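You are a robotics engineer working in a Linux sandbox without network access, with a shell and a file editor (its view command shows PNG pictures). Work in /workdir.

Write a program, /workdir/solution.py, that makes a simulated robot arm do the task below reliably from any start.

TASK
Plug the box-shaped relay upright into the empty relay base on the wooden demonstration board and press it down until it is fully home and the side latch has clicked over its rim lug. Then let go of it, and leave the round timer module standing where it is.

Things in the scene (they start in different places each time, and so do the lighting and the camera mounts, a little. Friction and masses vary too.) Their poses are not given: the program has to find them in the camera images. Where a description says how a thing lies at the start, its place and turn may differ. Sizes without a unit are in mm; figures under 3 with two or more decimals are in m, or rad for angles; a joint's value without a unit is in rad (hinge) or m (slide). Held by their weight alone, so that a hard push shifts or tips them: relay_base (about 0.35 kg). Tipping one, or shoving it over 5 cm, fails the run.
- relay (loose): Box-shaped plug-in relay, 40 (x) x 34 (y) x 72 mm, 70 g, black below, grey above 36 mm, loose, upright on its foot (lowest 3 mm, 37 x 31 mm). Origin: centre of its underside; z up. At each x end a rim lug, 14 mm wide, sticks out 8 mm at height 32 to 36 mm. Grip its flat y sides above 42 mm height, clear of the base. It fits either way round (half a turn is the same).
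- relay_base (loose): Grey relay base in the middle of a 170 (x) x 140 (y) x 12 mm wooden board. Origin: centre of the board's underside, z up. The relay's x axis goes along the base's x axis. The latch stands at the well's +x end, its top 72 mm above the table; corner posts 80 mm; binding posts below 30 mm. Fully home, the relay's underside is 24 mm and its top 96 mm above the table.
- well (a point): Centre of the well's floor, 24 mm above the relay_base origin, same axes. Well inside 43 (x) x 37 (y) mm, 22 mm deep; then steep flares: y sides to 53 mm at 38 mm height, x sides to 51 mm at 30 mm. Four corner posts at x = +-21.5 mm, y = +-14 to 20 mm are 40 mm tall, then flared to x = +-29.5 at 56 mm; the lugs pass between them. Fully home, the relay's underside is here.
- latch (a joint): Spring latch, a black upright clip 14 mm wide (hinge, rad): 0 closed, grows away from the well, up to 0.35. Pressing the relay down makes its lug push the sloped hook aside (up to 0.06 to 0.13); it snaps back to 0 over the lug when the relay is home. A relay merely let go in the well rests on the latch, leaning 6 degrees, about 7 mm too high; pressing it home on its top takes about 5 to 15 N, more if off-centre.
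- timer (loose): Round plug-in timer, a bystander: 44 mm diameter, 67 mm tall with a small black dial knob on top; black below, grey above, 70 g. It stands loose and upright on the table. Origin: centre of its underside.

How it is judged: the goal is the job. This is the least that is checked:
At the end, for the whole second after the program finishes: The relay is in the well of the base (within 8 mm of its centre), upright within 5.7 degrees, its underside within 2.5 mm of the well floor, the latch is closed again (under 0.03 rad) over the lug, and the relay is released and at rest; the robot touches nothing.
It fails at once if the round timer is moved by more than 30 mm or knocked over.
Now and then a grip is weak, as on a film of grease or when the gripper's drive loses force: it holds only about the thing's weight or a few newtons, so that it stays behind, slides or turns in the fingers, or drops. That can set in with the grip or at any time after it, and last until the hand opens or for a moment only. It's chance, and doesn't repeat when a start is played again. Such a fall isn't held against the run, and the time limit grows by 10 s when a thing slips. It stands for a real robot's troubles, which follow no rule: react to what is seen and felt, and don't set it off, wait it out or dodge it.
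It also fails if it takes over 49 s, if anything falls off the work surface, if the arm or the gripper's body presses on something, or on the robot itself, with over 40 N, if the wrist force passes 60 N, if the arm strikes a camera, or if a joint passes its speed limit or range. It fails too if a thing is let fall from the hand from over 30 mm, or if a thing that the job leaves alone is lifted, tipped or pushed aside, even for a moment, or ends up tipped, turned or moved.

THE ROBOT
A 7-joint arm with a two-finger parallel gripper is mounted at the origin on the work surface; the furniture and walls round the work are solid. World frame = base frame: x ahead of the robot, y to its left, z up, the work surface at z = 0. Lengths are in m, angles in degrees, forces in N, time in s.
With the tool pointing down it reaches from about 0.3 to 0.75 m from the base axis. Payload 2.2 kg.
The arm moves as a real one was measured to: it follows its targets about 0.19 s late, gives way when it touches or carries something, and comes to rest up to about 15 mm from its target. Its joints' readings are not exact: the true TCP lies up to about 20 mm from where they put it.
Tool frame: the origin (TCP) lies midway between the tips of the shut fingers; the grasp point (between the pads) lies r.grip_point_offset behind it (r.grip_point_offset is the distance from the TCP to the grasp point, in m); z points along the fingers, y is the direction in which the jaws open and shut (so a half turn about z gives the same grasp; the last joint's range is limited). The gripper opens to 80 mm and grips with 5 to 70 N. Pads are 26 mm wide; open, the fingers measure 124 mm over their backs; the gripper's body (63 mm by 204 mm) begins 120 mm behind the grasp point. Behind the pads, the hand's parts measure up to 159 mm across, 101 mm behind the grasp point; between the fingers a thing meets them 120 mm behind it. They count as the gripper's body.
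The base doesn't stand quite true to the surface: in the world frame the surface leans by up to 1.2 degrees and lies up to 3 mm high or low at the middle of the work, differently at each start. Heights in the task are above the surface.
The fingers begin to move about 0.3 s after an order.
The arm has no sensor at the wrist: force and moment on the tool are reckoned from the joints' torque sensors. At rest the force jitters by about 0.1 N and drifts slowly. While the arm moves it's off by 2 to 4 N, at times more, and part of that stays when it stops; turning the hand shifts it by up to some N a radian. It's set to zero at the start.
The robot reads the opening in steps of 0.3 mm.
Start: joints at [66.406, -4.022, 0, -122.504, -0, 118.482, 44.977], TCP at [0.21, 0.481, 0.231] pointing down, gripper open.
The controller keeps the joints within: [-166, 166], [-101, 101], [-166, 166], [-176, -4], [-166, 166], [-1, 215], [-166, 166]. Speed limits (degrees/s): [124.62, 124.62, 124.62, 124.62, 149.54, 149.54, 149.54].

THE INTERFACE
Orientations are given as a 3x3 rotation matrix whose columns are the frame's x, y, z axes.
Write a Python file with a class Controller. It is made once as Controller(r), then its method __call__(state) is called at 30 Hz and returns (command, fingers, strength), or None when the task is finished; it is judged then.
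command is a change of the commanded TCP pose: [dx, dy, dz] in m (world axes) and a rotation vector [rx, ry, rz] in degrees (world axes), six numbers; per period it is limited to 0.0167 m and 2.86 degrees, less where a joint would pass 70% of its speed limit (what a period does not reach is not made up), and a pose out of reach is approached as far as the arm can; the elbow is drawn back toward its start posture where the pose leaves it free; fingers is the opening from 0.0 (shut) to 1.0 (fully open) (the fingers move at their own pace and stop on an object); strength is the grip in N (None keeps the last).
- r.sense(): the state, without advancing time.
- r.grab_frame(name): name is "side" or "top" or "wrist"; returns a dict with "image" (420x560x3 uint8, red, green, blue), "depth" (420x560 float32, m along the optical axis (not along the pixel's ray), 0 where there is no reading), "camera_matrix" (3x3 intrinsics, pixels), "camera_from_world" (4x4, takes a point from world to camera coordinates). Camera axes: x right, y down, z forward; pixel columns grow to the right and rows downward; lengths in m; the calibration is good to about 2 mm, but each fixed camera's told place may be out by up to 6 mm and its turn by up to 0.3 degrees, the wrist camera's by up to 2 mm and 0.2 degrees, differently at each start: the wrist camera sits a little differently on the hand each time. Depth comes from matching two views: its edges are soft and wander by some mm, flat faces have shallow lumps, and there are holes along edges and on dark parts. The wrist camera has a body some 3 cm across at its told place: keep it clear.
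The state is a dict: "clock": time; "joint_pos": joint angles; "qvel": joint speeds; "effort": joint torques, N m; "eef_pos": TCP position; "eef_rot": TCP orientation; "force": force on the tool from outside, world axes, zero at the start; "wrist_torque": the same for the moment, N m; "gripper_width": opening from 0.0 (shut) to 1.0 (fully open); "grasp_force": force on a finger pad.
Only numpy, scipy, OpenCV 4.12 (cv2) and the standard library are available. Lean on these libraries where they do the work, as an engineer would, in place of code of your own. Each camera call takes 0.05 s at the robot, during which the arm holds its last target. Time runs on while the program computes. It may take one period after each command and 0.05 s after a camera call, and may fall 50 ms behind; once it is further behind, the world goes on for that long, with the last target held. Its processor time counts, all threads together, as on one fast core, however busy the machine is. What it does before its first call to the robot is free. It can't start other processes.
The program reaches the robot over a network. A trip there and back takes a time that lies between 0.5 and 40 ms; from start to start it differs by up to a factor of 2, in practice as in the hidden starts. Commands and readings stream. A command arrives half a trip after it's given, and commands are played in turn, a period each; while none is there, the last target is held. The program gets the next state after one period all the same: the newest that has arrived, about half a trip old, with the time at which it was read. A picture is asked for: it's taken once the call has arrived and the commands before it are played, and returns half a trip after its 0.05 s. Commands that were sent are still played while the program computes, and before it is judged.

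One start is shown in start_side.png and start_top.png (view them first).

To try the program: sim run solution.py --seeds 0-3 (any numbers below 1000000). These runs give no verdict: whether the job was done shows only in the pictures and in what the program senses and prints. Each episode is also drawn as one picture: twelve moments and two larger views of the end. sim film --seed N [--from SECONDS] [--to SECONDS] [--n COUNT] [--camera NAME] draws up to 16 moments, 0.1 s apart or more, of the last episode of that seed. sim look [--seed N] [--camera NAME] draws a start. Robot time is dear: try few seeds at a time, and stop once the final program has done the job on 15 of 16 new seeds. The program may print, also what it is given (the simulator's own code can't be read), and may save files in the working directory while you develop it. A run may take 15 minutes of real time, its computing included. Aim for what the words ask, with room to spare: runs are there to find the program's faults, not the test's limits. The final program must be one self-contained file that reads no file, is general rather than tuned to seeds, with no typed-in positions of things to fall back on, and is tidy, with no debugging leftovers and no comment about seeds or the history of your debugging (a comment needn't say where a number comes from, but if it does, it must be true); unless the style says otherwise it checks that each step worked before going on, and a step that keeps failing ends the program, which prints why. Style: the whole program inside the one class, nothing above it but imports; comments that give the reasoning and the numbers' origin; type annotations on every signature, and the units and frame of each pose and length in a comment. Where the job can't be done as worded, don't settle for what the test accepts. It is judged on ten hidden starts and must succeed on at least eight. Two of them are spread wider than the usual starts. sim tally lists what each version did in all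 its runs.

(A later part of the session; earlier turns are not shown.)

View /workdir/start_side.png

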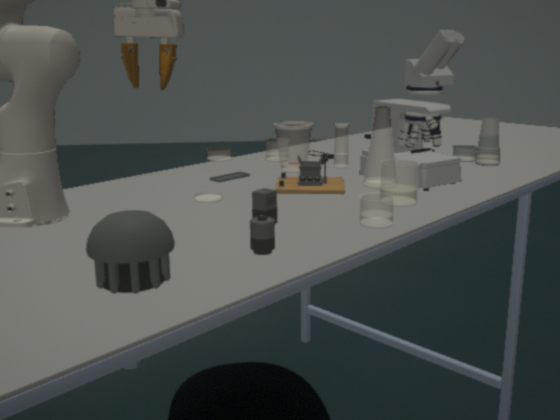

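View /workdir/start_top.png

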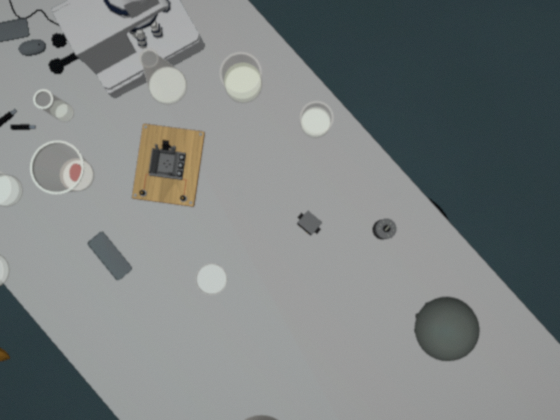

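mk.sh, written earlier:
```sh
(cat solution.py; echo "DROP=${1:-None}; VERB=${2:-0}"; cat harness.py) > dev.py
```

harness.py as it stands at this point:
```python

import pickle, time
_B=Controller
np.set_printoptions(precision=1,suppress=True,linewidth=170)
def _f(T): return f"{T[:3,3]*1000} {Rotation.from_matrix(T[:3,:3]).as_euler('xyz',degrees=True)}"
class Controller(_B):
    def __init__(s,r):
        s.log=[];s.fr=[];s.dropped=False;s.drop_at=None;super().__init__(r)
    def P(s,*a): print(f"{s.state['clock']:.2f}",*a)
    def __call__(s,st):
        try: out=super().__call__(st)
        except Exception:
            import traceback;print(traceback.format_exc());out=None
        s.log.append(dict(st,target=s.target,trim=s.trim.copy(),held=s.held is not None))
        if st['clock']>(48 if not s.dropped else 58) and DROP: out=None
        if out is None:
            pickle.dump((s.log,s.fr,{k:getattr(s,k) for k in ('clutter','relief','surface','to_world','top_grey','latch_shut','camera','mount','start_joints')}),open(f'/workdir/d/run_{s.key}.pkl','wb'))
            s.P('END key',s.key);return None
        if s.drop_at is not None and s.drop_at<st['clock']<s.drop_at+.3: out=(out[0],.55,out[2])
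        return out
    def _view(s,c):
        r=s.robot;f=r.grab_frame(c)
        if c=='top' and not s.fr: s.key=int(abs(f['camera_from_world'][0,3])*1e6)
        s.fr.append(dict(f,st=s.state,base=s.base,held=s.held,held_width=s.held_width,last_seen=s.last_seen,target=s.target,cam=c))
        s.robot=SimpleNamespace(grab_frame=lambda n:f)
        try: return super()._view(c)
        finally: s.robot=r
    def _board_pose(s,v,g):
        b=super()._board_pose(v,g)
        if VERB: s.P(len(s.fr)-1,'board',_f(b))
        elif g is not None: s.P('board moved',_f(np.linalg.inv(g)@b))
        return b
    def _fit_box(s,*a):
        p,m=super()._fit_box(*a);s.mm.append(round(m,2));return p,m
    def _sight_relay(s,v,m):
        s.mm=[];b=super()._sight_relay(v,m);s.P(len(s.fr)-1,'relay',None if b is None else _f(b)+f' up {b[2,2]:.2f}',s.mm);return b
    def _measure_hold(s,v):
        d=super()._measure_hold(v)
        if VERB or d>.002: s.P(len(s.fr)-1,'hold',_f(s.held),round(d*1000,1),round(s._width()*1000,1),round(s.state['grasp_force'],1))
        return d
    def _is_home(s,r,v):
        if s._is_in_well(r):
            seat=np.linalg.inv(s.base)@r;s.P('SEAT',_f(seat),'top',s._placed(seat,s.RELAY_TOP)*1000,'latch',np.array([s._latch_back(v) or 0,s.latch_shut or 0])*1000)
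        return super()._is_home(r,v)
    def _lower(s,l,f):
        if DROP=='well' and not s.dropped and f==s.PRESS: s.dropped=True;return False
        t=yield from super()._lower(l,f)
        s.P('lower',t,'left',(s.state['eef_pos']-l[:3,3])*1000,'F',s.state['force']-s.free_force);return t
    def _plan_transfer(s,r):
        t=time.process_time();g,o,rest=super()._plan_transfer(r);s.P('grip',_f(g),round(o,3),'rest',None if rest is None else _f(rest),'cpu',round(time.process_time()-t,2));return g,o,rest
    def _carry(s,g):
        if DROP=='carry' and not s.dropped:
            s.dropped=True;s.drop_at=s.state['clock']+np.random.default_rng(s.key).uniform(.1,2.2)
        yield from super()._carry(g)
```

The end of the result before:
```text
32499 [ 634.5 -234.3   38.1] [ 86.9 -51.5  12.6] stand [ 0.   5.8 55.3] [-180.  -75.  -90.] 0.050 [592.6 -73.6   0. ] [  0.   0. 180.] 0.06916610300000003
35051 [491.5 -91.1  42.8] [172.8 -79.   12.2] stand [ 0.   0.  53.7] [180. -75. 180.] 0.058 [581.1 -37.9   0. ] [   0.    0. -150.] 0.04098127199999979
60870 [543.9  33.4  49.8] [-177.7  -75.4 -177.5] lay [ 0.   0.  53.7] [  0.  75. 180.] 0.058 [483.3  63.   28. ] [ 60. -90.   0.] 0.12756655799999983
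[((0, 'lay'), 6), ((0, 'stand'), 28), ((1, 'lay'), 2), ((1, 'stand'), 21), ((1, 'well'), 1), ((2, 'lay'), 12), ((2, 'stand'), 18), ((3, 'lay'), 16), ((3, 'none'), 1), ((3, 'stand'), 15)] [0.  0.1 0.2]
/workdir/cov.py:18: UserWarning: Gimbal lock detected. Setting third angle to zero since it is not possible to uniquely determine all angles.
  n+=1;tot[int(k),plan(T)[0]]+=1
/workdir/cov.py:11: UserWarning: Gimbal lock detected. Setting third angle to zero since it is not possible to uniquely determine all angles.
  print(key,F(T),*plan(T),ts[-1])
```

```bash
cd /workdir; sed -i 's/^import pickle, time/import pickle, time, warnings; warnings.simplefilter("ignore",UserWarning)/' harness.py; sh mk.sh "'carry'" 0; sim run dev.py --seeds 4,5,7,8
```

```text
seed 4: stopped at 49.00 s: out of time (49.0 s, 0.63 s of it while the program computed)
  peaks (forces smoothed over 0.04 s; joint_speed as a share of its limit): {'wrist_N': 10.27, 'joint_speed': 0.65}
  printed:
    4.34 2 relay [ 625.  -189.    12.2] [   1.4   -0.5 -120. ] up 1.00 [0.05]
    4.34 3 relay [ 625.  -188.8   12.1] [-1.4  0.2 57.9] up 1.00 [0.05]
    4.34 grip [ 0.  0. 46.] [180.   0.   0.] 0.058 rest None cpu 0.01
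    6.42 4 relay [ 622.9 -191.2   11.5] [-1.5  0.8 57.3] up 1.00 [0.02]
    9.32 5 hold [ 0.3 -1.5 44.5] [180.   -0.1   0. ] 2.1 31.8 49.9
    Setback at 10.6 s: the grip went slack.
    While putting it down, the relay slipped out of the fingers.
    13.30 7 relay [ 645.2 -202.8   28.6] [88.4  1.  55.7] up 0.03 [0.07]
    13.30 grip [ 0.  0. 54.] [90. 90.  0.] 0.064 rest [508.9   3.9  17. ] [90.  0. 30.] cpu 0.11
    16.97 8 relay [ 644.3 -204.1   27.3] [88.3  0.9 58.2] up 0.03 [0.04]
    24.84 lower True left [ 0.1 -1.   3.8] F [0.  1.2 7.1]
    26.74 12 relay [511.4   2.3  25.4] [88.5 -0.3 30.2] up 0.03 [0.04]
    26.74 grip [ 0.   0.  51.7] [180.  45.  90.] 0.064 rest [532.2 -31.5   0. ] [ 0.  0. 30.] cpu 0.03
    29.66 13 relay [508.7  -2.5  18. ] [ -87.7   -0.6 -152.4] up 0.04 [0.26]
    37.57 lower True left [ 1.  -0.3  6.6] F [-2.9  2.1  7.1]
    39.47 17 relay [533.2 -31.7   9.9] [-0.2  0.4 30. ] up 1.00 [0.03]
    39.47 grip [ 0.  0. 46.] [180.   0.   0.] 0.058 rest None cpu 0.02
    43.23 18 relay [533.3 -37.    9.9] [-1.1 -0.4 28.4] up 1.00 [0.02]
    46.14 19 hold [-0.6 -1.6 44.7] [180.   -0.3   0. ] 2.2 31.8 49.9
seed 5: ran (42.95 s, 0.41 s of it while the program computed)
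  peaks (forces smoothed over 0.04 s; joint_speed as a share of its limit): {'wrist_N': 22.16, 'joint_speed': 0.66}
  printed:
    3.77 2 relay [ 439.2 -138.9    5.3] [-0.5 -1.6 29. ] up 1.00 [0.06]
    3.77 3 relay [ 440.3 -139.2    5.5] [-1.5 -1.7 37.8] up 1.00 [0.05]
    3.77 grip [ 0.  0. 46.] [180.   0.   0.] 0.058 rest None cpu 0.02
    5.30 4 relay [ 439.2 -138.4    4.5] [-0.8 -1.6 34.9] up 1.00 [0.03]
    8.15 5 hold [-1.  -0.8 44. ] [180.   -0.1   0. ] 2.4 31.8 49.7
    Setback at 9.4 s: the grip went slack.
    While putting it down, the relay slipped out of the fingers.
    12.18 7 relay [ 497.7 -112.9   41.4] [-179.6  -78.7   52.1] up -0.20 [0.12]
    12.18 grip [ 0.   0.  52.9] [180. -60. 180.] 0.058 rest [523.1 -85.1   0. ] [   0.    0. -120.] cpu 0.03
    14.64 8 relay [ 495.7 -105.6   40. ] [176.7 -79.1  49. ] up -0.19 [0.03]
    23.15 lower True left [ 3.  -0.1  3.3] F [-2.7 -0.2  6.7]
    25.08 12 relay [521.  -85.1  -1.6] [  -0.8   -0.6 -119. ] up 1.00 [0.02]
    25.08 grip [ 0.  0. 46.] [180.   0. 180.] 0.058 rest None cpu 0.02
    28.11 13 relay [534.  -82.5   6.7] [   1.6    1.1 -122.2] up 1.00 [0.05]
    34.02 board moved [ 0.6 -3.9 -0.7] [-0.5 -0.2 -0.1]
    36.99 lower False left [-0.2  0.2 -0.5] F [-0.1 -0.8 -0.3]
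    38.62 lower True left [1.2 0.5 2.1] F [-4.6  1.3 21. ]
    41.46 board moved [0.4 1.  1.3] [0.3 0.  0.9]
    41.46 17 relay [551.7 104.7  36. ] [ 0.7 -1.8 -5.4] up 1.00 [0.04]
    41.46 SEAT [ 1.  -1.4 23.9] [-0.2 -0.1  0. ] top [ 0.9 -1.1 95.9] latch [42.  42.8]
    Done: the relay is home and the latch is shut.
    41.46 END key 35051
seed 7: ran (45.96 s, 0.57 s of it while the program computed)
  peaks (forces smoothed over 0.04 s; joint_speed as a share of its limit): {'wrist_N': 21.23, 'joint_speed': 0.69}
  printed:
    4.46 2 relay [ 624.4 -226.4   12.4] [-1.8 -0.5 73.4] up 1.00 [0.04]
    4.46 3 relay [ 624.6 -226.4   12.4] [-2.  -0.1 72.9] up 1.00 [0.03]
    4.46 grip [ 0.  0. 46.] [180.   0.   0.] 0.058 rest None cpu 0.02
    6.69 4 relay [ 624.4 -229.4   11.6] [-2.1 -0.1 71.8] up 1.00 [0.04]
    9.53 5 hold [ 0.6 -2.6 44.7] [180.  -0.   0.] 2.9 31.8 49.9
    Setback at 13.2 s: the relay slipped out of the fingers.
    15.33 board moved [ 0.9 -0.6  0.5] [-0.2 -0.1  0.1]
    15.33 7 relay [620.6  31.2  83.7] [-60.6  30.2 -11.7] up 0.42 [0.01]
    15.33 grip [ 0.   0.  51.7] [180. -45.   0.] 0.058 rest [491.7  61.3   0. ] [ 0.  0. 60.] cpu 0.08
    17.43 8 relay [620.1  35.7  81.4] [-60.1  29.9 -11.4] up 0.43 [1.07, 0.03]
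    20.06 9 hold [-39.1  -1.9  36.3] [180.  -45.5   0. ] 3.2 32.0 20.9
    26.37 lower True left [1.2 2.1 1.5] F [-5.  -0.5  9.3]
    28.33 12 relay [492.5  62.3   3.2] [   1.4    1.2 -120.5] up 1.00 [0.02]
    28.33 grip [ 0.  0. 46.] [180.   0. 180.] 0.058 rest None cpu 0.02
    30.96 13 relay [498.4  65.9  11.9] [-1.3 -1.9 62. ] up 1.00 [0.04]
    33.08 14 hold [-1.5 -1.9 43.9] [180.   -0.1 180. ] 3.2 31.3 50.0
    36.85 board moved [-0.2 -2.7 -1.2] [-0.2 -0.  -0.2]
    39.93 lower False left [-0.5  0.1 -0.6] F [-1.  -1.1  3.6]
    41.60 lower True left [ 0.4 -0.2  2. ] F [-5.6 -1.7 21.5]
    44.47 board moved [1.9 1.3 1.1] [ 0.2  0.  -0.1]
    44.47 17 relay [636.4  44.5  40.7] [ 1.  -2.1 -9.6] up 1.00 [0.03]
    44.47 SEAT [-0.7 -1.5 23.8] [ 0.2  0.  -1.7] top [-0.6 -1.7 95.8] latch [42.7 42.5]
    Done: the relay is home and the latch is shut.
    44.47 END key 60870
seed 8: ran (29.19 s, 0.36 s of it while the program computed)
  peaks (forces smoothed over 0.04 s; joint_speed as a share of its limit): {'wrist_N': 22.97, 'joint_speed': 0.46}
  printed:
    3.77 2 relay [ 461.4 -114.4    9. ] [   1.     0.7 -153.8] up 1.00 [0.03]
    3.77 3 relay [ 461.3 -114.3    9. ] [-1.1 -0.5 33. ] up 1.00 [0.05]
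    3.77 grip [ 0.  0. 46.] [180.   0.   0.] 0.058 rest None cpu 0.02
    5.11 4 relay [ 460.8 -114.7    8.4] [   1.3    0.2 -147.4] up 1.00 [0.04]
    8.03 5 hold [-1.1 -2.2 44.5] [180.    0.3   0. ] 2.8 31.5 50.0
    11.18 board moved [ 0.2 -3.6 -0.9] [-0.5 -0.1 -0.1]
    11.18 7 hold [ 4.9 -3.5 66.3] [180.    2.7   0. ] 22.6 43.7 0.0
    Setback at 11.5 s: the relay slipped out of the fingers.
    13.59 board moved [0.1 2.2 1.4] [ 0.3 -0.   0.1]
    13.59 8 relay [558.5 120.4  54.9] [ -24.9   -1.8 -167.9] up 0.91 [0.01]
    13.59 grip [ 0.  0. 46.] [180.   0. 180.] 0.058 rest None cpu 0.02
    15.31 9 relay [556.3 113.1  50.4] [23.7  4.2  8.6] up 0.91 [0.05]
    17.55 10 hold [-0.2 -2.1 44.6] [180.   -0.1 180. ] 2.6 32.0 49.1
    20.18 board moved [ 0.3 -2.2 -1.2] [-0.2  0.  -0.2]
    23.19 lower False left [ 0.1  0.6 -0.8] F [1.  1.2 1.5]
    24.86 lower True left [1.4 0.7 2.2] F [-5.2  1.6 21.3]
    27.73 board moved [ 0.  -1.   1.2] [ 0.2 -0.   0.8]
    27.73 13 relay [561.1 112.3  34.4] [-0.2 -1.3  7. ] up 1.00 [0.03]
    27.73 SEAT [ 0.2  0.3 24. ] [ 0.3  0.1 -2. ] top [ 0.2 -0.1 96. ] latch [43.  42.7]
    Done: the relay is home and the latch is shut.
    27.73 END key 41251
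seed 4 drawn, picture: /workdir/pics/film_28_4.png
seed 5 drawn, picture: /workdir/pics/film_28_5.png
seed 7 drawn, picture: /workdir/pics/film_28_7.png
seed 8 drawn, picture: /workdir/pics/film_28_8.png
4 run
```

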